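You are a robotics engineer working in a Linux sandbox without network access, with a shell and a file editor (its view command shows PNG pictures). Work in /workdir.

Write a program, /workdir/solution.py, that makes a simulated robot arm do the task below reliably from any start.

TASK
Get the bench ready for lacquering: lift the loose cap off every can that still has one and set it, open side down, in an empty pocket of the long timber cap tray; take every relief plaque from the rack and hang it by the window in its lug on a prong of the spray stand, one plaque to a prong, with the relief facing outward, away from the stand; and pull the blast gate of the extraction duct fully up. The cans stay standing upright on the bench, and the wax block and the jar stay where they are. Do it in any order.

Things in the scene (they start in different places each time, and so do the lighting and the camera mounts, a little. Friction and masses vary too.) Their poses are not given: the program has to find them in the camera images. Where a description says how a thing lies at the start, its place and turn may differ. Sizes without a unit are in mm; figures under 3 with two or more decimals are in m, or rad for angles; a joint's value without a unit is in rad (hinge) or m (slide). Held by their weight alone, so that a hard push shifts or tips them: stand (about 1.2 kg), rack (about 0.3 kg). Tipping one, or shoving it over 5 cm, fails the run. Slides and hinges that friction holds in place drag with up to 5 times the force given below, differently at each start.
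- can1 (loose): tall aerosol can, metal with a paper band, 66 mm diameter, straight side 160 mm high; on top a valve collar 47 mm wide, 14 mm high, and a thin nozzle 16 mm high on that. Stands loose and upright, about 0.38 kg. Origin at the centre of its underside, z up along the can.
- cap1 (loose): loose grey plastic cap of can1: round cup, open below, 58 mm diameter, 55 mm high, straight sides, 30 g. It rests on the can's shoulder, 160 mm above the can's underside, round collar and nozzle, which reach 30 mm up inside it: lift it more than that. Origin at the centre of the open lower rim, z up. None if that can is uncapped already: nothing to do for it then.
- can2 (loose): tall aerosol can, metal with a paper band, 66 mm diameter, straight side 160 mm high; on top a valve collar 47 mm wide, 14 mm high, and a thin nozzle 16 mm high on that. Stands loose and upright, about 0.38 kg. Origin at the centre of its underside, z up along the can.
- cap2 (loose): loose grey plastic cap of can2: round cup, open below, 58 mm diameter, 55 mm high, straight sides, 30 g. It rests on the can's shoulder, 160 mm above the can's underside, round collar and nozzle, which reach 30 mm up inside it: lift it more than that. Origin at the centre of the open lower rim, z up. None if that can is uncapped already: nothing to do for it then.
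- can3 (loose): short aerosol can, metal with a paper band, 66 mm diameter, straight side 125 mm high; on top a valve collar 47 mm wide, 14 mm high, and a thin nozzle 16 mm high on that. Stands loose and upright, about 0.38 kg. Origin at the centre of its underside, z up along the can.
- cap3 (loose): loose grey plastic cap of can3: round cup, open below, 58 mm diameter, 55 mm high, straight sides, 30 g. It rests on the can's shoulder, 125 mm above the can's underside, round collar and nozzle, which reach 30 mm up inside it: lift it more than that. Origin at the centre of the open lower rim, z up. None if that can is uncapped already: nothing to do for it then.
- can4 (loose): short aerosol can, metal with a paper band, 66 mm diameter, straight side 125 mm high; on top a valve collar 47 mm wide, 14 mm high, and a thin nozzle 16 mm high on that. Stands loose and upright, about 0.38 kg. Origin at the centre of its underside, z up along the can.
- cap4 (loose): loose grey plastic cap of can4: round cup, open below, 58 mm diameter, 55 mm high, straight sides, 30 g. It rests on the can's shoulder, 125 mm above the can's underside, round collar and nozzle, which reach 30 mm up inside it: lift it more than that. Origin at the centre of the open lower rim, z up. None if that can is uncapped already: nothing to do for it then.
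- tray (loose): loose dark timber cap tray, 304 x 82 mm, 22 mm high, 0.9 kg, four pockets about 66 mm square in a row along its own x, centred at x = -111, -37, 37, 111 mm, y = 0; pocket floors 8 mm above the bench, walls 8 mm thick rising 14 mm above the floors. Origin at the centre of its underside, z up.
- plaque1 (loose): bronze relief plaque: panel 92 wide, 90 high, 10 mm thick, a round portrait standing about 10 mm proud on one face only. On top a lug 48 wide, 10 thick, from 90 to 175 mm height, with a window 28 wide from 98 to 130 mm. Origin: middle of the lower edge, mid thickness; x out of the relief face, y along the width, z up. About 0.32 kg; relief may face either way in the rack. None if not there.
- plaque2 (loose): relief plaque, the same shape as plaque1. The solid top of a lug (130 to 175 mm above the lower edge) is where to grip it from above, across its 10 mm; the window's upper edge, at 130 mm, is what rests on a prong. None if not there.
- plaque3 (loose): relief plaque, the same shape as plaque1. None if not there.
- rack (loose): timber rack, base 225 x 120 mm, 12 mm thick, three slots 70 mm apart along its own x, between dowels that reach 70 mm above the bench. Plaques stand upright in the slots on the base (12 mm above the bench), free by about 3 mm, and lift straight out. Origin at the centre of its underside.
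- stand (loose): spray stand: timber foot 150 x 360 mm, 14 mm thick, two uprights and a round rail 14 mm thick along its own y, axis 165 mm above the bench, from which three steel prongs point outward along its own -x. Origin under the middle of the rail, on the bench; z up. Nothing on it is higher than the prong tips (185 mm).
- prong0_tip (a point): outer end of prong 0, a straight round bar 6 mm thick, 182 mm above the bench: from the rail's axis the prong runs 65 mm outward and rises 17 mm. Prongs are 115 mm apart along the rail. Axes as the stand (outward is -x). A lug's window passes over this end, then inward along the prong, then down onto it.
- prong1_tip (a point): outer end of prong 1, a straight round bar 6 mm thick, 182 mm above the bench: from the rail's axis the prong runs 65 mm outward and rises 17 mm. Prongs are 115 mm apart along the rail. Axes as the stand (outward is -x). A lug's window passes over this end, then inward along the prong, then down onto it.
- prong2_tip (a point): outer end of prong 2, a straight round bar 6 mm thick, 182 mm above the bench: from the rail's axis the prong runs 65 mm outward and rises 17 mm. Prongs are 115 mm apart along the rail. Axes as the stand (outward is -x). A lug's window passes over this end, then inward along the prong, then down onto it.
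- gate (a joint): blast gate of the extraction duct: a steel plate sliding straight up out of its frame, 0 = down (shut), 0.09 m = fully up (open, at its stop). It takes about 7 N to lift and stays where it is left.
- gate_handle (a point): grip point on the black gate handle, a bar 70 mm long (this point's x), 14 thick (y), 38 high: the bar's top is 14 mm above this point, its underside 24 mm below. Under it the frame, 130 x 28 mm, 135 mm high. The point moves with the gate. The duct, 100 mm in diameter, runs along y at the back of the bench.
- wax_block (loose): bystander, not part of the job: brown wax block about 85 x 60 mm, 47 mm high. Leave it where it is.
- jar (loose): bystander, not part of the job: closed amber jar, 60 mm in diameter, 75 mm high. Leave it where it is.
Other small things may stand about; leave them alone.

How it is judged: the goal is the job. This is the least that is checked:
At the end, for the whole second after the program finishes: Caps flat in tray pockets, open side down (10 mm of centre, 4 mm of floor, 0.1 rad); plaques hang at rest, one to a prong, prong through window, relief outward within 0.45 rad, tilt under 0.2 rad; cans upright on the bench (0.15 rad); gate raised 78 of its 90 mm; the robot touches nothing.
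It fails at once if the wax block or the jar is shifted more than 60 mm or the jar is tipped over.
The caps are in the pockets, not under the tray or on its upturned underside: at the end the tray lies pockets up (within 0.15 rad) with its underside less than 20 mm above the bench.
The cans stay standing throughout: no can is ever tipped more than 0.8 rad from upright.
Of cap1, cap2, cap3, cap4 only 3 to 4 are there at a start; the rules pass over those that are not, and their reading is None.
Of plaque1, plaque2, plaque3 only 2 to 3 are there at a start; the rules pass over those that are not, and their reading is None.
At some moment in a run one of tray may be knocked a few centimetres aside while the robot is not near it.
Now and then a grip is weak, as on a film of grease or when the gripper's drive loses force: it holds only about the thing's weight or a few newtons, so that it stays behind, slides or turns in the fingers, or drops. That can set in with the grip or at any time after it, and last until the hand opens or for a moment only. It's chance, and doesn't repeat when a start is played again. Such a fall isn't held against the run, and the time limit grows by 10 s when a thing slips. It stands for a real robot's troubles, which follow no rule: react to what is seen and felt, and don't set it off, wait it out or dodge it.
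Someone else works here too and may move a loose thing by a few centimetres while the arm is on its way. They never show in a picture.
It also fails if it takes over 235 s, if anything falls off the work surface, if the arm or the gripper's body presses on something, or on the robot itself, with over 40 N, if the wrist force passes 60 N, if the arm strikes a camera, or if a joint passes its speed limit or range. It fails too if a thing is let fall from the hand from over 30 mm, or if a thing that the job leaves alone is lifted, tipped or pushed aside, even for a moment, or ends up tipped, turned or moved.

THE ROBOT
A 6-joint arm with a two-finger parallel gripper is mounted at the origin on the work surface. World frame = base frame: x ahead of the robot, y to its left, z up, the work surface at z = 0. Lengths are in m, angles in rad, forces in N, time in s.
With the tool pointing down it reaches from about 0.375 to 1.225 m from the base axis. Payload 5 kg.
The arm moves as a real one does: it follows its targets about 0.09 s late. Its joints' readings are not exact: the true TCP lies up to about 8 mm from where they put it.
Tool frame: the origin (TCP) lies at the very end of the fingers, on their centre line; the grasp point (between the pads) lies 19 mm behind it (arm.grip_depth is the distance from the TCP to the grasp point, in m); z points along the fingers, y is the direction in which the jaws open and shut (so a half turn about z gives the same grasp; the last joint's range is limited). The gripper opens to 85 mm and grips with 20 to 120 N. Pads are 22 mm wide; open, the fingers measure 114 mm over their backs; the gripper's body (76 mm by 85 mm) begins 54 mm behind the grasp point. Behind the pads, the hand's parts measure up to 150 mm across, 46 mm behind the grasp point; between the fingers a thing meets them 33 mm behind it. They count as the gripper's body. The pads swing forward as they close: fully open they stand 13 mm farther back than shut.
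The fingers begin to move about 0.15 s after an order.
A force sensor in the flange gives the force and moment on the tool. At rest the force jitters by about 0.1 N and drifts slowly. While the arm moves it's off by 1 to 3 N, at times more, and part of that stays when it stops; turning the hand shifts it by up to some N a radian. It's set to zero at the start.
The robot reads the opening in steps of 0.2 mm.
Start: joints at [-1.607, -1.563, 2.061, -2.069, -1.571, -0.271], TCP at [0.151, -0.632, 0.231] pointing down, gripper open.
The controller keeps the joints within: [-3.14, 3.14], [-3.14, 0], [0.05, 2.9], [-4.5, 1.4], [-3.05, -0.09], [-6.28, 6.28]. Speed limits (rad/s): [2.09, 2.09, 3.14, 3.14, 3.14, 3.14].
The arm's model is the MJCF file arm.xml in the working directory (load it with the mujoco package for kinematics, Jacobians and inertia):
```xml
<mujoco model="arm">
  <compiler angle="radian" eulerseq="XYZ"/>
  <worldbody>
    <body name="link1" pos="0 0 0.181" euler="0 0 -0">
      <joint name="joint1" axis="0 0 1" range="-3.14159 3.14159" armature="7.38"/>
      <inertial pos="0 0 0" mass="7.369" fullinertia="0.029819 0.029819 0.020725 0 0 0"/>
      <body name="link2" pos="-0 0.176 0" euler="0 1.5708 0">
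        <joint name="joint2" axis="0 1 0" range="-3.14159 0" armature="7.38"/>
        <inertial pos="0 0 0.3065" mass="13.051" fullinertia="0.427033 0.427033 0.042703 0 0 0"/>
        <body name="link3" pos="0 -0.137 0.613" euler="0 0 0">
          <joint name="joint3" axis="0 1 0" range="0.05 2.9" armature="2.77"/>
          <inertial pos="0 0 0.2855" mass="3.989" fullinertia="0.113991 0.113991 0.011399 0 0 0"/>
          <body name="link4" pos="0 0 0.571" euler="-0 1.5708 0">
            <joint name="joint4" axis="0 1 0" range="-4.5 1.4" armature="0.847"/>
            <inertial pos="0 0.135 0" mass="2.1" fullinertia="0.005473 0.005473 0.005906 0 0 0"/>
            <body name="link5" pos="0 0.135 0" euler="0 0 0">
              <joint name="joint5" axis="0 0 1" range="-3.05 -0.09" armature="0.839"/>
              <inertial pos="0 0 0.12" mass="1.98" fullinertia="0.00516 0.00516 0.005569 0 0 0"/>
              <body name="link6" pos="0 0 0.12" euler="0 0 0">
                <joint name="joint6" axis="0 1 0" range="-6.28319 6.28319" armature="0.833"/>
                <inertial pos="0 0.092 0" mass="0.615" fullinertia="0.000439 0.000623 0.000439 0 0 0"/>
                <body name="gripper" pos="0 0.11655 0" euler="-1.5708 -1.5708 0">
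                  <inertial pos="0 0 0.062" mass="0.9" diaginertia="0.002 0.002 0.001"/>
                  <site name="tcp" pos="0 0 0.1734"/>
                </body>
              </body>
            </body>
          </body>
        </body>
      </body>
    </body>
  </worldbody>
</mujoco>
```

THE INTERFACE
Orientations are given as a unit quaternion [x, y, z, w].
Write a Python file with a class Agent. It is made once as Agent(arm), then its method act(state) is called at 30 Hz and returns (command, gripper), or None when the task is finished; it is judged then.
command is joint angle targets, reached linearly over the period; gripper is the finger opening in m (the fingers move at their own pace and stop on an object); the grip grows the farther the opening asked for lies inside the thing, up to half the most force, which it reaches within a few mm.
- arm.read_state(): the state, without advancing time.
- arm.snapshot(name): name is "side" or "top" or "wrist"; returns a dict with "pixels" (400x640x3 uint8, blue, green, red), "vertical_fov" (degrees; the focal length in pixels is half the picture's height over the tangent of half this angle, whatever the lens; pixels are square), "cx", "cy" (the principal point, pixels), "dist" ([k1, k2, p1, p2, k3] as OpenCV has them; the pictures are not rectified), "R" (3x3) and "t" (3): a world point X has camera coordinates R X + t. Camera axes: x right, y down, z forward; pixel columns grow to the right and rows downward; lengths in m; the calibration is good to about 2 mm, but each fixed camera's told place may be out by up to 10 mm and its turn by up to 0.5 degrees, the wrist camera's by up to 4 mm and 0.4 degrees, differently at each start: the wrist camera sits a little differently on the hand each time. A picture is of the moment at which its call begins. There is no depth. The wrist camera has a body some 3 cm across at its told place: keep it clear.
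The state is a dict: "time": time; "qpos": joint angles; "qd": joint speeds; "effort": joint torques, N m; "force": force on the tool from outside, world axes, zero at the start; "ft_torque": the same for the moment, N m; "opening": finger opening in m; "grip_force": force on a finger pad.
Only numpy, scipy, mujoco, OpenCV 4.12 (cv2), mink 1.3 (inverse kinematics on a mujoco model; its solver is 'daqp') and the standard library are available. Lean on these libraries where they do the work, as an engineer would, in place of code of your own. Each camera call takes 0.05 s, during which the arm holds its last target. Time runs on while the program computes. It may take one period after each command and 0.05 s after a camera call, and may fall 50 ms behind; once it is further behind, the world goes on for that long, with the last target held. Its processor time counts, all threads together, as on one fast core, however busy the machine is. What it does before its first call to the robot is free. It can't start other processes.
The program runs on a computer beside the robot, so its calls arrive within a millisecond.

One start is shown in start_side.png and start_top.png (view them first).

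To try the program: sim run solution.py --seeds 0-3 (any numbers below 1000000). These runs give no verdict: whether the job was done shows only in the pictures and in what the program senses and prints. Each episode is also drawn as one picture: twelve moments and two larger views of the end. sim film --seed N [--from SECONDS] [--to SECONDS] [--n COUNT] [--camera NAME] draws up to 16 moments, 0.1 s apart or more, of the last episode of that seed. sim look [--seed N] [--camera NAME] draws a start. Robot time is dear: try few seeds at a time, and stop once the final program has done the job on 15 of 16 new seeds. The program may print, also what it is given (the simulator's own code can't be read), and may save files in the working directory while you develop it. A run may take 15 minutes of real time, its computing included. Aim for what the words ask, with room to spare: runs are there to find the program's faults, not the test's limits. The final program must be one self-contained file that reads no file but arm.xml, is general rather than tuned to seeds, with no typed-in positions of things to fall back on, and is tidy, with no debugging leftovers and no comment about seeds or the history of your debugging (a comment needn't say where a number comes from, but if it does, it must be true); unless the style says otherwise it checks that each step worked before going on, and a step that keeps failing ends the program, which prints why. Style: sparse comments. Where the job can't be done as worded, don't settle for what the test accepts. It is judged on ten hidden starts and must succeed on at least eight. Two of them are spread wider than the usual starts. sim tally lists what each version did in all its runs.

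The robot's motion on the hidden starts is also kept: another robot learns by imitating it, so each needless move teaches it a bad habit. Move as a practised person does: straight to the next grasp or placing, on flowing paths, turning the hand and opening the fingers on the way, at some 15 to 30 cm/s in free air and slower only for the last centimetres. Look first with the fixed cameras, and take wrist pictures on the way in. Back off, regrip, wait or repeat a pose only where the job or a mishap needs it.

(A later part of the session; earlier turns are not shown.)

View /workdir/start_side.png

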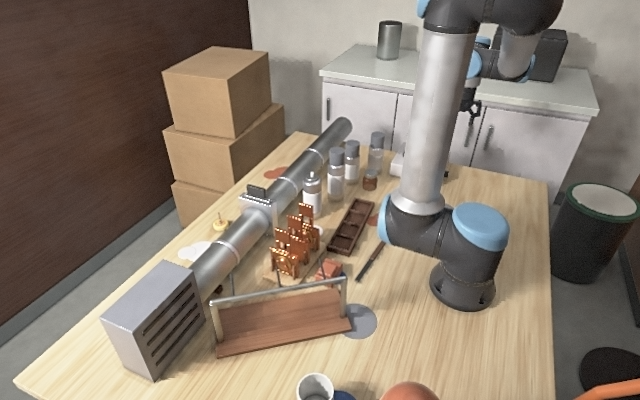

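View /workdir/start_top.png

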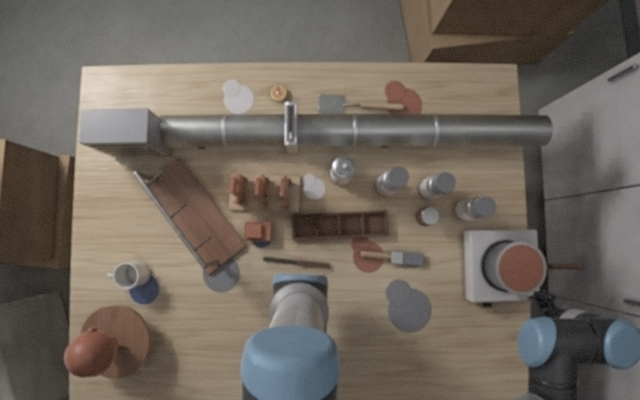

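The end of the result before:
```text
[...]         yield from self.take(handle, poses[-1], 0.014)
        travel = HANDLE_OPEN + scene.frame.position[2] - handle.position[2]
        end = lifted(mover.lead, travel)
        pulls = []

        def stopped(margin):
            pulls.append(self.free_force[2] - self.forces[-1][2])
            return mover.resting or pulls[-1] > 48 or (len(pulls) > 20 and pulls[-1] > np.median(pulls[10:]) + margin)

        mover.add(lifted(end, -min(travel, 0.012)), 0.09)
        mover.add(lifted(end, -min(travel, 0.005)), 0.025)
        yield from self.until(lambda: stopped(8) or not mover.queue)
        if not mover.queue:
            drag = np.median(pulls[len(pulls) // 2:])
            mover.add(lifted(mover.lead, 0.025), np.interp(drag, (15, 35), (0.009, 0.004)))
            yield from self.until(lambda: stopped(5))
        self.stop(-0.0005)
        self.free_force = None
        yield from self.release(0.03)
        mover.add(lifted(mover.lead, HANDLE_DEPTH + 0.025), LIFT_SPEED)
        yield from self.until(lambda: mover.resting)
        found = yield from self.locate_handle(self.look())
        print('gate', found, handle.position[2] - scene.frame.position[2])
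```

```bash
cd /workdir && cat show.py dev.py grips.py t7.py; ls data pics; sim tally
```

View /workdir/start_side.png

View /workdir/start_top.png

```text
from dev import *
import sys
from solution import *
k=sys.argv[1];mode=sys.argv[2];t0=float(sys.argv[3]) if len(sys.argv)>3 else 0;t1=float(sys.argv[4]) if len(sys.argv)>4 else 999
o=load(k)
if 't' in mode:
    ev=int(sys.argv[5]) if len(sys.argv)>5 else 1
    for x in [x for x in o['tick'] if t0<=x['st']['time']<=t1][::ev]:
        s=x['st'];T=fk(s['qpos']);print('%.2f'%s['time'],(T[:3,3]*1000).round(1),'%.2f'%heading(T),'tz%.1f'%(x['target'][2]*1000),'F',s['force'].round(1),'o%.1f/%.0f g%.0f'%(s['opening']*1000,x['grip']*1000,s['grip_force']),'cpu%.0f'%(x['cpu']*1000),x['nq'],'>'.join(x['where'][-3:]))
sc=Scene();ims=[]
for j,sh in enumerate(o['shot']):
    t=sh['st']['time']
    if not t0<=t<=t1 or j<3: continue
    fits=[f for f in o['fit'] if f['shot']==j];T=fk(sh['st']['qpos'])
    if 'f' in mode:
        print('%d t=%.2f'%(j,t),(T[:3,3]*1000).round(0),'%.2f'%heading(T))
        for f in fits:
            P=f['poses'][f['i']]
            if f['held']:
                H=np.linalg.inv(f['tool']@np.diag([1,-1,-1,1.]))@P;print('     held',f['nm'],(H[:3,3]*1000).round(1),'tilt',H[:2,2].round(3),'q%.2f'%f['q'])
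            else: print('    ',f['nm'],f['i'],(P[:3,3]*1000).round(1),'%.3f'%heading(P),'q%.2f'%f['q'],'d',((P-f['p0'])[:3,3]*1000).round(1),P[:2,2].round(2) if abs(P[:2,2]).max()>.005 else '')
    if 'i' in mode:
        v=View(sh['shot'],(.15,.25));im=v.pixels.copy()
        for f in {f['i']:f for f in fits}.values():
            v.extrinsic=f['ext']
            for th,p in zip(sc.things,f['poses']): th.pose=p
            draw(sc,v,[sc.things[i] for i in f['g']],k=1,im=im,col=(0,255,0) if f['q']>.35 else (255,0,255))
        cv2.putText(im,'%d t=%.1f'%(j,t),(5,18),0,.6,(0,255,255),2);ims.append(im)
if ims: sheet(ims[:15],3)
import pickle,cv2,numpy as np,mujoco,time,glob
np.set_printoptions(precision=4,suppress=True,linewidth=200)
_m=mujoco.MjModel.from_xml_path('arm.xml');_d=mujoco.MjData(_m)
def fk(q):
    _d.qpos[:]=q;mujoco.mj_kinematics(_m,_d);T=np.eye(4);T[:3,3]=_d.site_xpos[0];T[:3,:3]=_d.site_xmat[0].reshape(3,3);return T
def draw(sc,view,things=None,k=2,im=None,col=(0,255,0)):
    if im is None: im=cv2.resize(view.pixels,None,fx=k,fy=k,interpolation=cv2.INTER_CUBIC)
    for t in things or sc.things:
        if t.pose is None: continue
        p,_=sc.outline([t],view)
        if len(p)==0: continue
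        for u in view.project(p@t.pose[:3,:3].T+t.pose[:3,3]):
            x,y=np.round((u+.5)*k-.5).astype(int); im[y:y+1+(k>2),x:x+1+(k>2)]=col
    return im
def sheet(ims,n,name='v/a.png'):
    ims=list(ims)
    while len(ims)%n: ims.append(ims[0]*0)
    cv2.imwrite(name,np.vstack([np.hstack(ims[i:i+n]) for i in range(0,len(ims),n)]))
def starts():
    return [pickle.load(open(f'data/s{i}.pkl','rb')) for i in range(len(glob.glob('data/s*.pkl')))]

def link2(q):
    fk(q);T=np.eye(4);T[:3,3]=_d.body('link2').xpos;T[:3,:3]=_d.body('link2').xmat.reshape(3,3);return T
def load(k):
    o=dict(shot=[],fit=[],tick=[])
    with open(f'data/r_{k}.pkl','rb') as f:
        try:
            while 1: a,b=pickle.load(f);o[a].append(b)
        except Exception: pass
    return o
from dev import *
import sys
for k in sys.argv[1:]:
    o=load(k);T=o['tick'];seg=[]
    for x in T+[None]:
        if x is not None and x['st']['grip_force']>.5 and 'release' not in x['where']: seg.append(x)
        elif seg:
            f=np.array([s['st']['grip_force'] for s in seg])
            if len(seg)>4: print(k,'t%.1f-%.1f'%(seg[0]['st']['time'],seg[-1]['st']['time']),'o%.0f'%(seg[2]['st']['opening']*1000),'WEAK' if f[3:].min()<14 else '    ',' '.join('%.0f'%v for v in f[::max(1,len(f)//22)]))
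            seg=[]
from dev import *
exec(open('p1.py').read()+open('p2.py').read())
D=starts();ims=[];im2=[]
for i,d in enumerate(D):
    t=time.process_time();sc=Scene();sc.upper_arm.pose=link2(d['st']['qpos']);top,side=View(d['top']),View(d['side']);Survey(sc,top,side).everything();print(i,time.process_time()-t)
    ims.append(draw(sc,top)[180:600,200:1040]);im2.append(draw(sc,side)[220:780,340:860])
sheet(ims[:12],2);sheet(im2[:12],4,'v/b.png')
data:
r_5d53.pkl
r_69bf.pkl
r_858a.pkl
r_a0.pkl
r_b5d53.pkl
r_b69bf.pkl
r_b858a.pkl
r_be91e.pkl
r_e91e.pkl
s0.pkl
s1.pkl
s10.pkl
s11.pkl
s2.pkl
s3.pkl
s4.pkl
s5.pkl
s6.pkl
s7.pkl
s8.pkl
s9.pkl
v0.pkl
v1.pkl
v2.pkl

pics:
film_13_0.png
film_14_5.png
film_15_3.png
film_16_0.png
film_17_0.png
film_18_0.png
film_22_0.png
film_22_1.png
film_22_2.png
film_22_3.png
version 1, grab.py: 1 runs, on seeds 0; peak wrist force 0 N, highest fall 0 mm, largest shift of a thing to be left alone 0 mm
version 2, grab.py: 11 runs, on seeds 1-11; peak wrist force 0 N, highest fall 0 mm, largest shift of a thing to be left alone 0 mm
version 3, survey.py: 3 runs, on seeds 0,3,5; peak wrist force 3 N, highest fall 0 mm, largest shift of a thing to be left alone 0 mm
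version 4, trial.py: 1 runs, on seeds 0; peak wrist force 62 N, highest fall 0 mm, largest shift of a thing to be left alone 0 mm
version 5, trial.py: 1 runs, on seeds 0; peak wrist force 60 N, highest fall 0 mm, largest shift of a thing to be left alone 0 mm
version 6, trial.py: 1 runs, on seeds 0; peak wrist force 68 N, highest fall 0 mm, largest shift of a thing to be left alone 0 mm
version 7, trial.py: 4 runs, on seeds 0-3; peak wrist force 37 N, highest fall 3 mm, largest shift of a thing to be left alone 11 mm
The program as it stands hasn't run.
```

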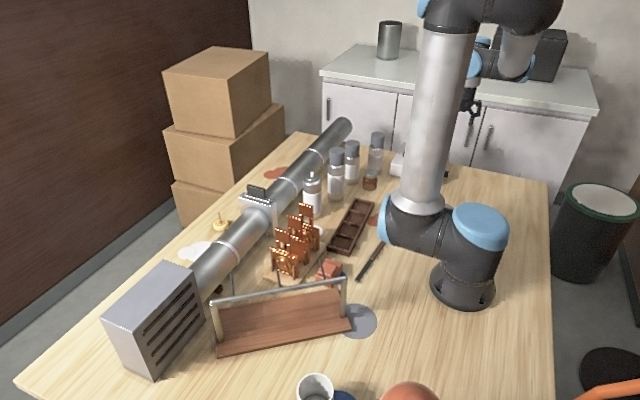

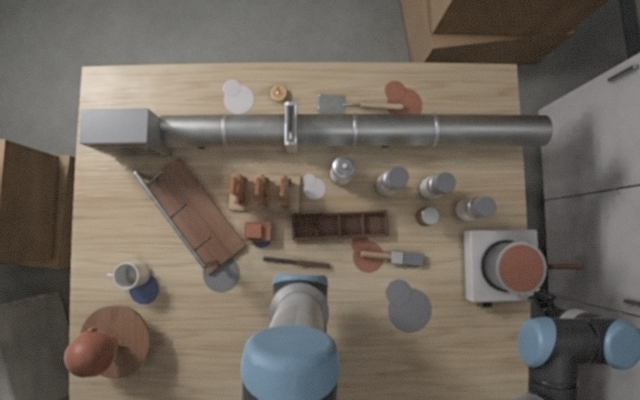

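```bash
cd /workdir && python grips.py b5d53 b858a b69bf be91e a0; sim --help 2>&1 | head -40
```

```bash
cd /workdir && python t7.py && cat t14.py t15.py
```

```text
b5d53 t5.5-7.8 o57      60 64 64 64 64 64 64 64 64 62 53 45 37 32 27 24 23 21 21 20 20 20 20 20 20 20 20 20 20 20 20 20 20
b5d53 t11.1-13.8 o57      62 64 64 64 64 64 63 51 38 27 25 23 21 21 20 20 20 20 20 20 20 20 20 20 20 20
b5d53 t17.1-19.8 o57      1 61 61 61 61 61 57 45 35 28 24 22 21 21 20 20 20 20 20 20 20 20 20 20 20 20
b5d53 t23.7-24.2 o9 WEAK 2 59 59 59 59 59 44 15 9 8 7 6 5 4 4 6
b858a t5.0-8.9 o57      59 64 64 64 51 32 23 20 20 20 20 20 20 20 20 20 20 20 20 20 20 20 20
b858a t12.8-15.5 o57      61 64 64 64 64 64 62 50 39 31 26 23 21 21 20 20 20 20 20 20 20 20 20 20 20 20
b858a t19.1-21.7 o57      51 61 61 61 61 61 53 37 32 27 24 22 21 21 20 20 20 20 20 20 20 20 20 20 20
b858a t28.8-29.3 o9 WEAK 4 59 59 59 59 58 58 19 13 12 10 9 7 6 6 9
b858a t34.0-39.0 o8      1 38 38 38 38 34 31 28 26 24 23 22 22 21 21 20 22 19 19 19 19 19 19 19 19
b858a t42.4-42.9 o9 WEAK 59 59 59 59 59 30 14 10 10 8 7 6 5 5 5
b69bf t4.5-8.0 o57      60 64 64 64 64 54 38 27 23 21 20 20 20 20 20 20 20 20 20 20 20 20 20 20 20 20
b69bf t11.4-13.9 o57      64 64 64 64 64 64 59 47 37 31 28 26 24 23 22 22 22 21 21 21 21 20 20 20 20
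b69bf t17.3-20.0 o57      53 62 63 63 63 63 54 42 32 24 22 21 21 20 20 20 20 20 20 20 20 20 20 20 20 20
b69bf t30.0-34.4 o9      1 59 59 59 53 31 19 17 17 17 17 17 17 17 17 17 17 17 18 19 19 20 20 20 20 20
b69bf t37.9-42.6 o9      1 59 59 56 36 19 17 17 17 17 17 17 17 17 17 18 19 19 20 20 20 20 20
b69bf t46.6-50.6 o9      1 59 59 59 59 42 25 18 18 18 18 18 18 18 18 18 18 18 18 18 18 18 18 19
b69bf t54.5-56.7 o14      5 58 59 58 58 58 58 58 58 58 58 58 58 58 58 58 58 58 58 58 58 58 58 58 58 58 58 58 58 58 58 58 58
be91e t5.0-8.7 o57      53 63 63 63 62 45 31 24 21 20 20 20 20 20 20 20 20 20 20 20 20 20 20 20 20 20 20
be91e t12.1-14.9 o57      64 64 64 64 64 64 64 55 45 38 33 29 27 26 24 23 23 22 22 21 21 21 21 21 21 20 20
be91e t18.3-21.8 o57      49 58 58 58 58 46 34 27 24 22 21 21 20 20 20 20 20 20 20 20 20 20 20 20 20 20
be91e t25.1-27.7 o57      59 64 64 64 64 64 61 48 37 29 25 22 21 20 20 20 20 20 20 20 20 20 20 20 20
be91e t31.1-35.3 o9      7 58 58 58 54 33 19 17 17 16 17 17 16 16 16 16 17 18 19 19 19 20 20 20 20
be91e t38.4-43.2 o9      60 59 59 59 42 22 18 18 18 18 18 18 18 18 18 18 18 18 19 19 19 20 20 20
be91e t47.4-49.1 o13      4 59 59 58 58 58 58 58 58 58 58 58 58 58 58 58 58 59 59 59 59 59 59 59 59 59 58
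a0 t5.3-8.1 o57      35 41 41 41 41 41 41 41 41 41 41 41 41 41 41 41 41 41 41 41 41 41 41 41 41 41 41 41
a0 t11.5-14.4 o57      1 32 32 32 32 32 32 32 32 32 32 32 32 32 32 32 32 32 32 32 32 32 32 32 32 32 32 32
a0 t17.9-21.1 o57      39 46 46 46 46 46 46 46 46 46 46 46 46 46 46 46 46 46 46 46 46 46 46 46
a0 t27.5-30.6 o9      2 58 58 58 58 58 58 58 58 58 58 58 58 58 58 58 58 58 58 58 58 58 58
a0 t33.6-39.0 o9      1 58 58 58 58 58 58 58 58 58 58 58 58 58 58 58 58 58 58 58 58 58 58
a0 t42.4-46.9 o9      1 57 56 56 56 56 56 56 56 56 56 56 56 56 56 56 56 56 56 56 56 56 56 56 56 56 57
a0 t50.7-51.9 o14      19 33 62 61 61 61 59 59 59 59 59 59 59 59 59 59 59 59 59 59 59 59 59 59 59 59 59 59 59 59 59 59 59 59 58
usage: sim [-h] {run,look,film,tally} ...

positional arguments:
  {run,look,film,tally}

options:
  -h, --help            show this help message and exit
```

```text
0 3.488867124
1 3.081004678
2 2.9795116630000003
3 2.890568362
4 2.2184263239999993
5 2.5250582990000012
6 3.1898364790000002
7 2.013513567999997
8 2.211370388999999
9 2.6201925769999974
10 2.2136273839999987
11 2.570798757999995
from dev import *
from solution import *
D=[(d['top'],d['side'],d['st']) for d in starts()]
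for k in ('b858a',): 
    o=load(k);D.append((o['shot'][0]['shot'],o['shot'][1]['shot'],o['shot'][0]['st']))
ims=[]
for a,b,st in D:
    t=time.process_time()
    sc=Scene();sc.upper_arm.pose=link2(st['qpos']);top,side=View(a),View(b);Survey(sc,top,side).everything()
    pl=[p for p in sc.plaques if p.pose is not None]
    p=min(pl,key=lambda p:np.linalg.norm(p.position-sc.rail.position))
    side=View(b)
    sc.search(pl,[side],grid(span(.03,.003),span(.03,.002),[0],[0]),1.)
    sc.search([p],[side],grid(span(.009,.003),span(.01,.002),[0],span(.1,.05)),1.)
    q=sc.refine([p],side,FLAT,(2,2))
    s=np.sign(apply(np.linalg.inv(p.pose),side.eye)[0])
    ring=apply(p.pose,np.vstack([circle(r,24) for r in (.021,.025,.029)])[:,[2,0,1]]+(.007*s,0,.046))
    red,yel=(side.sample(x,side.project(ring)[None])[0] for x in side.tones[:2])
    print('%.1fs q%.2f'%(time.process_time()-t,q),len(pl),sum(c.pose is not None for c in sc.caps),np.percentile(yel-red,[25,50,75,90]).round(2),'ratio',np.percentile(yel/red,[25,50,75,90]).round(2),'red %.2f'%np.median(red))
    u=side.project(p.position+.08*UP);x,y=(u*4).astype(int)
    ims.append(draw(sc,side,[p],k=4)[y-160:y+160,x-130:x+130])
sheet(ims,7)
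from dev import *
from solution import *
def gilt(sc,v,p):
    eye=apply(np.linalg.inv(p.pose),v.eye);s=np.sign(eye[0]);slant=abs(unit(eye-.045*UP)[0])
    ring=apply(p.pose,np.vstack([circle(r,24) for r in (.021,.025,.029)])[:,[2,0,1]]+(.007*s,0,.046))
    lug=apply(p.pose,grid([.005*s],span(.016,.004),np.arange(.138,.168,.004)))
    ring=ring[sc.visible(v,ring)];lug=lug[sc.visible(v,lug)]
    if len(ring)<20 or len(lug)<10: return None
    t=v.tones[1]-v.tones[0]
    a,b=(v.sample(t,v.project(x)[None])[0] for x in (ring,lug))
    return int(s),round(slant,2),len(ring),(np.percentile(a,[50,65])-np.median(b)).round(2)
for d in starts():
    sc=Scene();sc.upper_arm.pose=link2(d['st']['qpos']);top,side=View(d['top']),View(d['side']);Survey(sc,top,side).everything()
    pl=[p for p in sc.plaques if p.pose is not None]
    p=min(pl,key=lambda p:np.linalg.norm(p.position-sc.rail.position));side=View(d['side'])
    sc.search(pl,[side],grid(span(.03,.003),span(.03,.002),[0],[0]),1.)
    sc.search([p],[side],grid(span(.009,.003),span(.01,.002),[0],span(.1,.05)),1.)
    q=sc.refine([p],side,FLAT,(2,2));print('side',gilt(sc,side,p))
sc=Scene()
for k,t0,t1 in (('a0',0,99),('b69bf',0,99),('be91e',0,99),('b858a',0,29)):
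    o=load(k);print(k);last={}
    for j,sh in enumerate(o['shot']):
        F=[f for f in o['fit'] if f['shot']==j]
        if not F or sh['name']!='wrist' or sh['st']['time']>t1 or not any(f['nm']=='PLAQUE' for f in F): continue
        f=F[-1];v=View(sh['shot'],f['bench']);v.extrinsic=f['ext']
        for th,p in zip(sc.things,f['poses']): th.pose=p
        for g in F[::-1]: sc.things[g['i']].pose=g['p0']
        sc.place_hand(f['tool'],sh['st']['opening'])
        for i,p in enumerate(sc.plaques):
            if p.pose is None: continue
            held=any(g['held'] and g['i']==8+i for g in F)
            if not held and (p.position[2]>.03 or sc.visible(v,apply(p.pose,grid((-.005,.005),span(.024,.012),[.175]))).mean()<.5): continue
            p0=p.pose;r=[]
            for slack in ((.001,.001,.001,.005,.005,0),(.002,.005,.005,.02,.015,0)) if held else (FLAT,(.01,.01,.003,.01,.01,.05)):
                p.pose=p0;t=time.process_time();q=sc.refine([p],v,slack);t=time.process_time()-t
                if q<.55 and not held:
                    p1=p.pose;p.pose=p0;sc.search([p],[v],grid(span(.032,.004),span(.04,.004),[0],span(.16,.08)),2.5);sc.search([p],[v],grid(span(.004,.001),span(.004,.001),span(.003,.003),span(.02,.02)),1.)
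                    q2=sc.refine([p],v,slack,(3,2,2))
                    if q2<q: p.pose=p1
                    q=(round(q,2),round(q2,2))
                g=apply(p.pose,(0,0,.145))
                if held: g=apply(np.linalg.inv(f['tool']),g)
                r.append('%s %.2f q%s'%((g*1000).round(1),heading(p.pose),np.round(q,2)))
            print(j,i,'HELD' if held else '    ',*r,len(sc.outline([p],v)[0]),'%.0fms'%(t*1000),'' if held else gilt(sc,v,p))
```

```bash
cd /workdir && sed -i 's/o%.1f\/%.0f g%.0f/o%.1f\/%.1f g%.1f/' show.py && python show.py b5d53 t 23.5 24.6; python show.py b858a t 28.7 29.6;  python show.py be91e t 31.0 32.4
```

View /workdir/v/a.png

```text
23.50 [524.7 243.4 156.8] -3.07 tz156.9 F [ 4.9 -8.2  0.1] o36.1/7.5 g0.0 cpu0 0 pick_plaque>take>until
23.53 [524.8 243.4 156.8] -3.07 tz156.9 F [ 4.7 -8.1  0.1] o34.5/7.5 g0.0 cpu0 0 pick_plaque>take>until
23.57 [524.8 243.4 156.8] -3.07 tz156.9 F [ 5.1 -8.5  0. ] o30.1/7.5 g0.0 cpu0 0 pick_plaque>take>until
23.60 [524.8 243.5 156.9] -3.07 tz156.9 F [ 5.  -8.3  0.2] o25.2/7.5 g0.0 cpu0 0 pick_plaque>take>until
23.63 [524.8 243.5 156.8] -3.07 tz156.9 F [ 4.9 -8.7  0.1] o20.3/7.5 g0.0 cpu1 0 pick_plaque>take>until
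23.67 [524.8 243.5 156.9] -3.07 tz156.9 F [ 4.6 -8.6 -0.1] o15.1/7.5 g0.0 cpu0 0 pick_plaque>take>until
23.70 [524.8 243.5 156.9] -3.07 tz156.9 F [ 4.3 -7.9  1.1] o10.3/7.5 g1.9 cpu0 0 pick_plaque>take>until
23.73 [524.9 243.5 157. ] -3.07 tz156.9 F [ 5.5 -8.7 -0.1] o9.3/7.5 g59.0 cpu1 0 hang>pick_plaque>take
23.77 [524.9 243.5 157. ] -3.07 tz157.0 F [ 5.5 -8.5  0.4] o9.3/8.1 g59.1 cpu30 44 approach>lifting>until
23.85 [524.9 243.5 157. ] -3.07 tz157.4 F [ 5.5 -8.4  0.5] o9.3/8.2 g59.1 cpu0 44 approach>lifting>until
23.88 [524.9 243.5 157. ] -3.07 tz158.6 F [ 5.2 -8.  -1.4] o9.3/8.3 g58.9 cpu0 44 approach>lifting>until
23.92 [524.8 243.5 157.1] -3.07 tz160.7 F [ 5.1 -8.9 -3.4] o9.3/8.3 g58.6 cpu0 44 approach>lifting>until
23.95 [524.6 243.4 157.4] -3.07 tz163.9 F [ 5.4 -8.4 -3.9] o9.6/8.4 g43.5 cpu0 44 approach>lifting>until
23.98 [524.5 243.4 158.3] -3.07 tz168.1 F [ 4.9 -8.9 -2.9] o9.8/8.5 g14.7 cpu0 44 approach>lifting>until
24.02 [524.5 243.4 160.1] -3.07 tz173.0 F [ 4.5 -8.  -3.4] o9.8/8.5 g9.2 cpu1 44 approach>lifting>until
24.05 [524.4 243.4 162.8] -3.07 tz178.2 F [ 4.3 -7.7 -3.7] o9.8/8.5 g8.1 cpu0 44 approach>lifting>until
24.08 [524.4 243.4 166.4] -3.07 tz183.5 F [ 4.6 -8.3 -3.2] o9.8/8.5 g7.1 cpu0 44 approach>lifting>until
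24.12 [524.5 243.4 170.7] -3.07 tz188.9 F [ 5.1 -7.6 -1.9] o9.8/8.5 g6.1 cpu1 44 approach>lifting>until
24.15 [524.6 243.4 175.5] -3.07 tz194.2 F [ 4.4 -7.9 -0.9] o9.8/8.5 g5.2 cpu0 44 approach>lifting>until
24.18 [524.6 243.4 180.7] -3.07 tz199.5 F [ 4.7 -8.6 -0.9] o9.8/4.3 g4.4 cpu0 44 approach>lifting>until
24.22 [524.7 243.4 186. ] -3.07 tz204.9 F [ 5.7 -8.1 -0. ] o9.8/4.3 g3.8 cpu0 41 approach>lifting>until
24.25 [524.8 243.4 191.3] -3.07 tz210.3 F [ 6.1 -8.  -0.7] o9.6/8.2 g5.5 cpu23 38 approach>lifting>check_load
24.33 [525.2 243.5 202.4] -3.07 tz215.7 F [ 5.1 -9.3  1.2] o8.4/4.3 g0.0 cpu8 37 lifting>check_load>locate
24.37 [525.  243.5 205.3] -3.07 tz220.9 F [ 4.3 -8.6 -1.4] o5.4/4.3 g0.0 cpu25 36 lifting>check_load>locate
24.40 [524.7 243.5 208.9] -3.07 tz225.7 F [ 4.3 -8.6 -2. ] o4.4/4.3 g0.0 cpu20 35 lifting>check_load>locate
24.43 [524.5 243.6 213.3] -3.07 tz229.6 F [ 4.3 -9.6 -0.4] o4.4/4.3 g0.0 cpu7 34 lifting>check_load>locate
24.47 [524.3 243.8 218.1] -3.05 tz232.7 F [ 3.9 -9.4  0.1] o5.8/4.3 g0.0 cpu4 33 place_plaque>approach>until
24.50 [523.9 244.2 222.8] -3.03 tz234.8 F [ 4.7 -9.8 -0.4] o6.5/4.3 g0.0 cpu28 33 approach>look>check_load
24.58 [522.9 245.3 231.1] -2.97 tz236.1 F [ 5.6 -7.9  1.8] o4.4/4.3 g0.0 cpu9 32 look>check_load>locate
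28.70 [561.5 144.3 153.9] -0.14 tz153.9 F [1.8 4.7 0. ] o20.3/7.5 g0.0 cpu1 0 pick_plaque>take>until
28.73 [561.5 144.3 153.9] -0.14 tz153.9 F [1.6 4.9 0.2] o15.1/7.5 g0.0 cpu0 0 pick_plaque>take>until
28.77 [561.5 144.3 153.9] -0.14 tz153.9 F [2.5 8.6 1.2] o10.3/7.5 g3.8 cpu0 0 pick_plaque>take>until
28.80 [561.6 144.3 154. ] -0.14 tz153.9 F [2.7 5.2 0.7] o9.3/7.5 g58.9 cpu1 0 hang>pick_plaque>take
28.83 [561.6 144.3 154. ] -0.14 tz154.0 F [2.3 4.8 1.2] o9.3/8.1 g58.9 cpu34 44 approach>lifting>until
28.92 [561.6 144.3 154. ] -0.14 tz154.5 F [2.3 4.7 0.9] o9.3/8.2 g58.9 cpu0 44 approach>lifting>until
28.95 [561.6 144.3 154. ] -0.14 tz155.7 F [ 2.6  5.  -0.4] o9.3/8.3 g58.8 cpu1 44 approach>lifting>until
28.98 [561.4 144.3 154.1] -0.14 tz157.8 F [ 2.4  4.7 -3.8] o9.3/8.3 g58.3 cpu0 44 approach>lifting>until
29.02 [561.2 144.3 154.4] -0.14 tz161.0 F [ 2.3  4.9 -4.7] o9.3/8.4 g58.4 cpu0 44 approach>lifting>until
29.05 [561.1 144.3 155.3] -0.14 tz165.2 F [ 2.7  5.4 -3.4] o9.8/8.5 g19.0 cpu1 44 approach>lifting>until
29.08 [561.1 144.3 157.1] -0.14 tz170.0 F [ 2.3  4.5 -2.6] o9.8/8.5 g13.3 cpu0 44 approach>lifting>until
29.12 [561.1 144.3 159.8] -0.14 tz175.3 F [ 2.8  5.5 -3.2] o9.8/8.5 g11.6 cpu0 44 approach>lifting>until
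29.15 [561.1 144.3 163.4] -0.14 tz180.6 F [ 2.   5.2 -2.6] o9.8/8.5 g10.2 cpu0 44 approach>lifting>until
29.18 [561.1 144.3 167.7] -0.14 tz185.9 F [ 0.6  5.4 -1.4] o9.8/8.5 g8.8 cpu1 44 approach>lifting>until
29.22 [561.2 144.3 172.6] -0.14 tz191.3 F [ 0.   5.7 -2.3] o9.8/8.5 g7.4 cpu0 44 approach>lifting>until
29.25 [561.3 144.3 177.7] -0.14 tz196.6 F [ 0.7  5.6 -2.1] o9.8/8.5 g6.3 cpu0 44 approach>lifting>until
29.28 [561.4 144.3 183. ] -0.14 tz201.9 F [ 1.1  4.9 -1.2] o9.8/8.5 g5.8 cpu0 41 approach>lifting>until
29.32 [561.4 144.3 188.3] -0.14 tz207.4 F [ 1.1  3.9 -1.3] o9.6/8.4 g8.5 cpu21 38 approach>lifting>check_load
29.40 [561.9 144.3 199.4] -0.14 tz212.8 F [ 2.   6.2 -0.1] o8.4/4.3 g0.0 cpu6 36 lifting>check_load>locate
29.43 [561.7 144.4 202.3] -0.14 tz218.1 F [ 2.1  5.3 -1.9] o8.4/4.3 g0.0 cpu24 35 lifting>check_load>locate
29.47 [561.4 144.5 206. ] -0.15 tz223.0 F [ 1.8  5.6 -1.6] o8.4/4.3 g0.0 cpu15 34 lifting>check_load>locate
29.50 [561.4 144.8 210.5] -0.15 tz227.1 F [ 1.3  5.2 -2. ] o8.4/4.3 g0.0 cpu13 33 lifting>check_load>locate
29.53 [561.5 145.5 215.3] -0.16 tz230.4 F [ 2.5  3.8 -1.1] o8.4/4.3 g0.0 cpu19 44 place_plaque>approach>until
29.57 [561.7 146.6 220.1] -0.18 tz233.0 F [ 3.4  3.9 -0.6] o7.0/4.3 g0.0 cpu0 44 place_plaque>approach>until
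29.60 [562.  148.2 224.4] -0.21 tz235.4 F [3.7 4.4 0.3] o4.7/4.3 g0.0 cpu4 44 approach>on_leaving>until
31.02 [548.4 136.4 157.4] -0.12 tz157.4 F [-1.7  0.1  0.2] o25.2/7.5 g0.0 cpu1 0 pick_plaque>take>until
31.05 [548.5 136.4 157.4] -0.12 tz157.4 F [-1.4  0.   0.3] o20.3/7.5 g0.0 cpu0 0 pick_plaque>take>until
31.08 [548.5 136.4 157.4] -0.12 tz157.4 F [-1.4  0.   0.2] o15.1/7.5 g0.0 cpu0 0 pick_plaque>take>until
31.12 [548.5 136.4 157.4] -0.12 tz157.4 F [-2.1  2.3  2.1] o10.3/7.5 g7.0 cpu0 0 pick_plaque>take>until
31.15 [548.6 136.4 157.5] -0.12 tz157.4 F [-0.4  0.3  0.4] o9.3/7.5 g58.7 cpu0 0 hang>pick_plaque>take
31.18 [548.6 136.4 157.5] -0.12 tz157.5 F [-0.8  0.1  0.8] o9.3/8.1 g58.7 cpu19 44 approach>lifting>until
31.27 [548.6 136.4 157.5] -0.12 tz158.0 F [-0.6  0.   0.6] o9.3/8.2 g58.7 cpu1 44 approach>lifting>until
31.30 [548.6 136.4 157.5] -0.12 tz159.1 F [-0.5  0.1 -0.3] o9.3/8.3 g58.6 cpu0 44 approach>lifting>until
31.33 [548.4 136.4 157.6] -0.12 tz161.3 F [-0.8 -0.1 -4.2] o9.3/8.3 g58.0 cpu1 44 approach>lifting>until
31.37 [548.2 136.4 157.9] -0.12 tz164.5 F [-1.4  0.2 -5.2] o9.3/8.4 g58.1 cpu1 44 approach>lifting>until
31.40 [548.1 136.4 158.8] -0.12 tz168.6 F [-1.6  0.7 -5.1] o9.3/8.5 g58.1 cpu1 44 approach>lifting>until
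31.43 [548.  136.4 160.5] -0.12 tz173.5 F [-0.7  0.4 -5.7] o9.3/8.6 g58.1 cpu0 44 approach>lifting>until
31.47 [547.9 136.4 163.1] -0.12 tz178.7 F [-1.3  0.5 -6.7] o9.3/8.6 g58.1 cpu0 44 approach>lifting>until
31.50 [547.9 136.4 166.7] -0.12 tz184.1 F [-1.4  1.1 -5.6] o9.3/8.7 g58.1 cpu0 44 approach>lifting>until
31.53 [547.9 136.4 171. ] -0.12 tz189.4 F [-1.4  1.6 -5.6] o9.3/8.8 g58.1 cpu0 44 approach>lifting>until
31.57 [548.  136.4 175.8] -0.12 tz194.7 F [-0.9 -0.5 -4.1] o9.3/8.9 g58.1 cpu0 44 approach>lifting>until
31.60 [548.1 136.4 180.9] -0.12 tz200.1 F [-1.7 -0.  -4.2] o9.3/8.9 g58.1 cpu1 44 approach>lifting>until
31.63 [548.1 136.4 186.2] -0.12 tz205.4 F [-0.8  0.6 -4.8] o9.3/9.0 g58.1 cpu1 41 approach>lifting>until
31.67 [548.2 136.4 191.5] -0.12 tz210.8 F [-1.1  0.8 -3.6] o9.3/9.1 g58.1 cpu24 38 approach>lifting>check_load
31.75 [548.6 136.4 202.6] -0.12 tz216.3 F [ 0.1 -1.1 -3.9] o9.3/9.2 g58.2 cpu8 36 lifting>check_load>locate
31.78 [548.5 136.4 205.5] -0.12 tz221.6 F [-1.9 -0.4 -6.6] o9.3/9.2 g58.2 cpu23 35 lifting>check_load>locate
31.82 [548.1 136.5 209.1] -0.12 tz226.5 F [-1.7  0.2 -6.4] o9.3/9.3 g57.5 cpu11 33 lifting>check_load>locate
31.85 [547.8 136.7 213.6] -0.13 tz230.7 F [-0.6 -0.5 -7.3] o9.3/9.4 g57.5 cpu6 33 lifting>check_load>locate
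31.88 [547.5 137.2 218.5] -0.14 tz233.9 F [-1.5 -0.2 -5.9] o9.3/9.5 g54.3 cpu2 32 place_plaque>approach>until
31.92 [547.  137.9 223.3] -0.16 tz236.1 F [ 0.1  0.2 -6.2] o9.3/9.5 g49.9 cpu1 31 place_plaque>approach>until
31.95 [546.2 138.9 227.7] -0.19 tz237.4 F [-0.5 -1.  -3.1] o9.3/9.6 g45.5 cpu0 30 place_plaque>approach>until
31.98 [545.2 140.2 231.3] -0.23 tz238.1 F [-1.3 -0.8 -1.7] o9.6/9.6 g41.2 cpu0 30 place_plaque>approach>until
32.02 [544.  141.7 234. ] -0.27 tz238.5 F [-0.8  0.2 -3.7] o9.6/9.6 g36.8 cpu0 29 place_plaque>approach>until
32.05 [542.7 143.3 235.9] -0.32 tz238.8 F [-1.1 -0.2 -3.4] o9.6/9.7 g32.7 cpu2 29 place_plaque>approach>until
32.08 [541.3 144.9 237.1] -0.38 tz238.9 F [-1.6 -1.1 -4.4] o9.6/9.7 g29.2 cpu0 28 place_plaque>approach>until
32.12 [539.9 146.5 237.9] -0.43 tz239.0 F [-1.1 -0.1 -2.7] o9.6/9.7 g25.9 cpu0 28 place_plaque>approach>until
32.15 [538.6 148.  238.3] -0.49 tz239.0 F [-1.6  0.3 -4.1] o9.8/9.7 g23.4 cpu0 27 place_plaque>approach>until
32.18 [537.3 149.4 238.5] -0.54 tz239.0 F [-2.   0.8 -3.7] o9.8/9.7 g21.1 cpu1 27 place_plaque>approach>until
32.22 [536.1 150.8 238.6] -0.60 tz238.9 F [-1.6 -0.5 -3.6] o9.8/9.7 g19.5 cpu1 26 place_plaque>approach>until
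32.25 [535.  152.1 238.7] -0.66 tz238.8 F [-0.4 -0.7 -4.9] o9.8/9.7 g18.3 cpu0 26 place_plaque>approach>until
32.28 [533.9 153.4 238.7] -0.71 tz238.7 F [ 0.4  0.4 -3.7] o9.8/9.7 g17.4 cpu0 25 place_plaque>approach>until
32.32 [532.9 154.6 238.7] -0.77 tz238.5 F [ 0.8 -0.4 -4.5] o9.8/9.7 g16.9 cpu0 25 place_plaque>approach>until
32.35 [531.8 155.9 238.5] -0.83 tz238.4 F [-0.5 -0.8 -4.1] o9.8/9.7 g16.7 cpu1 25 place_plaque>approach>until
32.38 [530.8 157.  238.4] -0.88 tz238.2 F [-1.4 -0.7 -4.4] o9.8/9.7 g16.7 cpu1 24 place_plaque>approach>until
```

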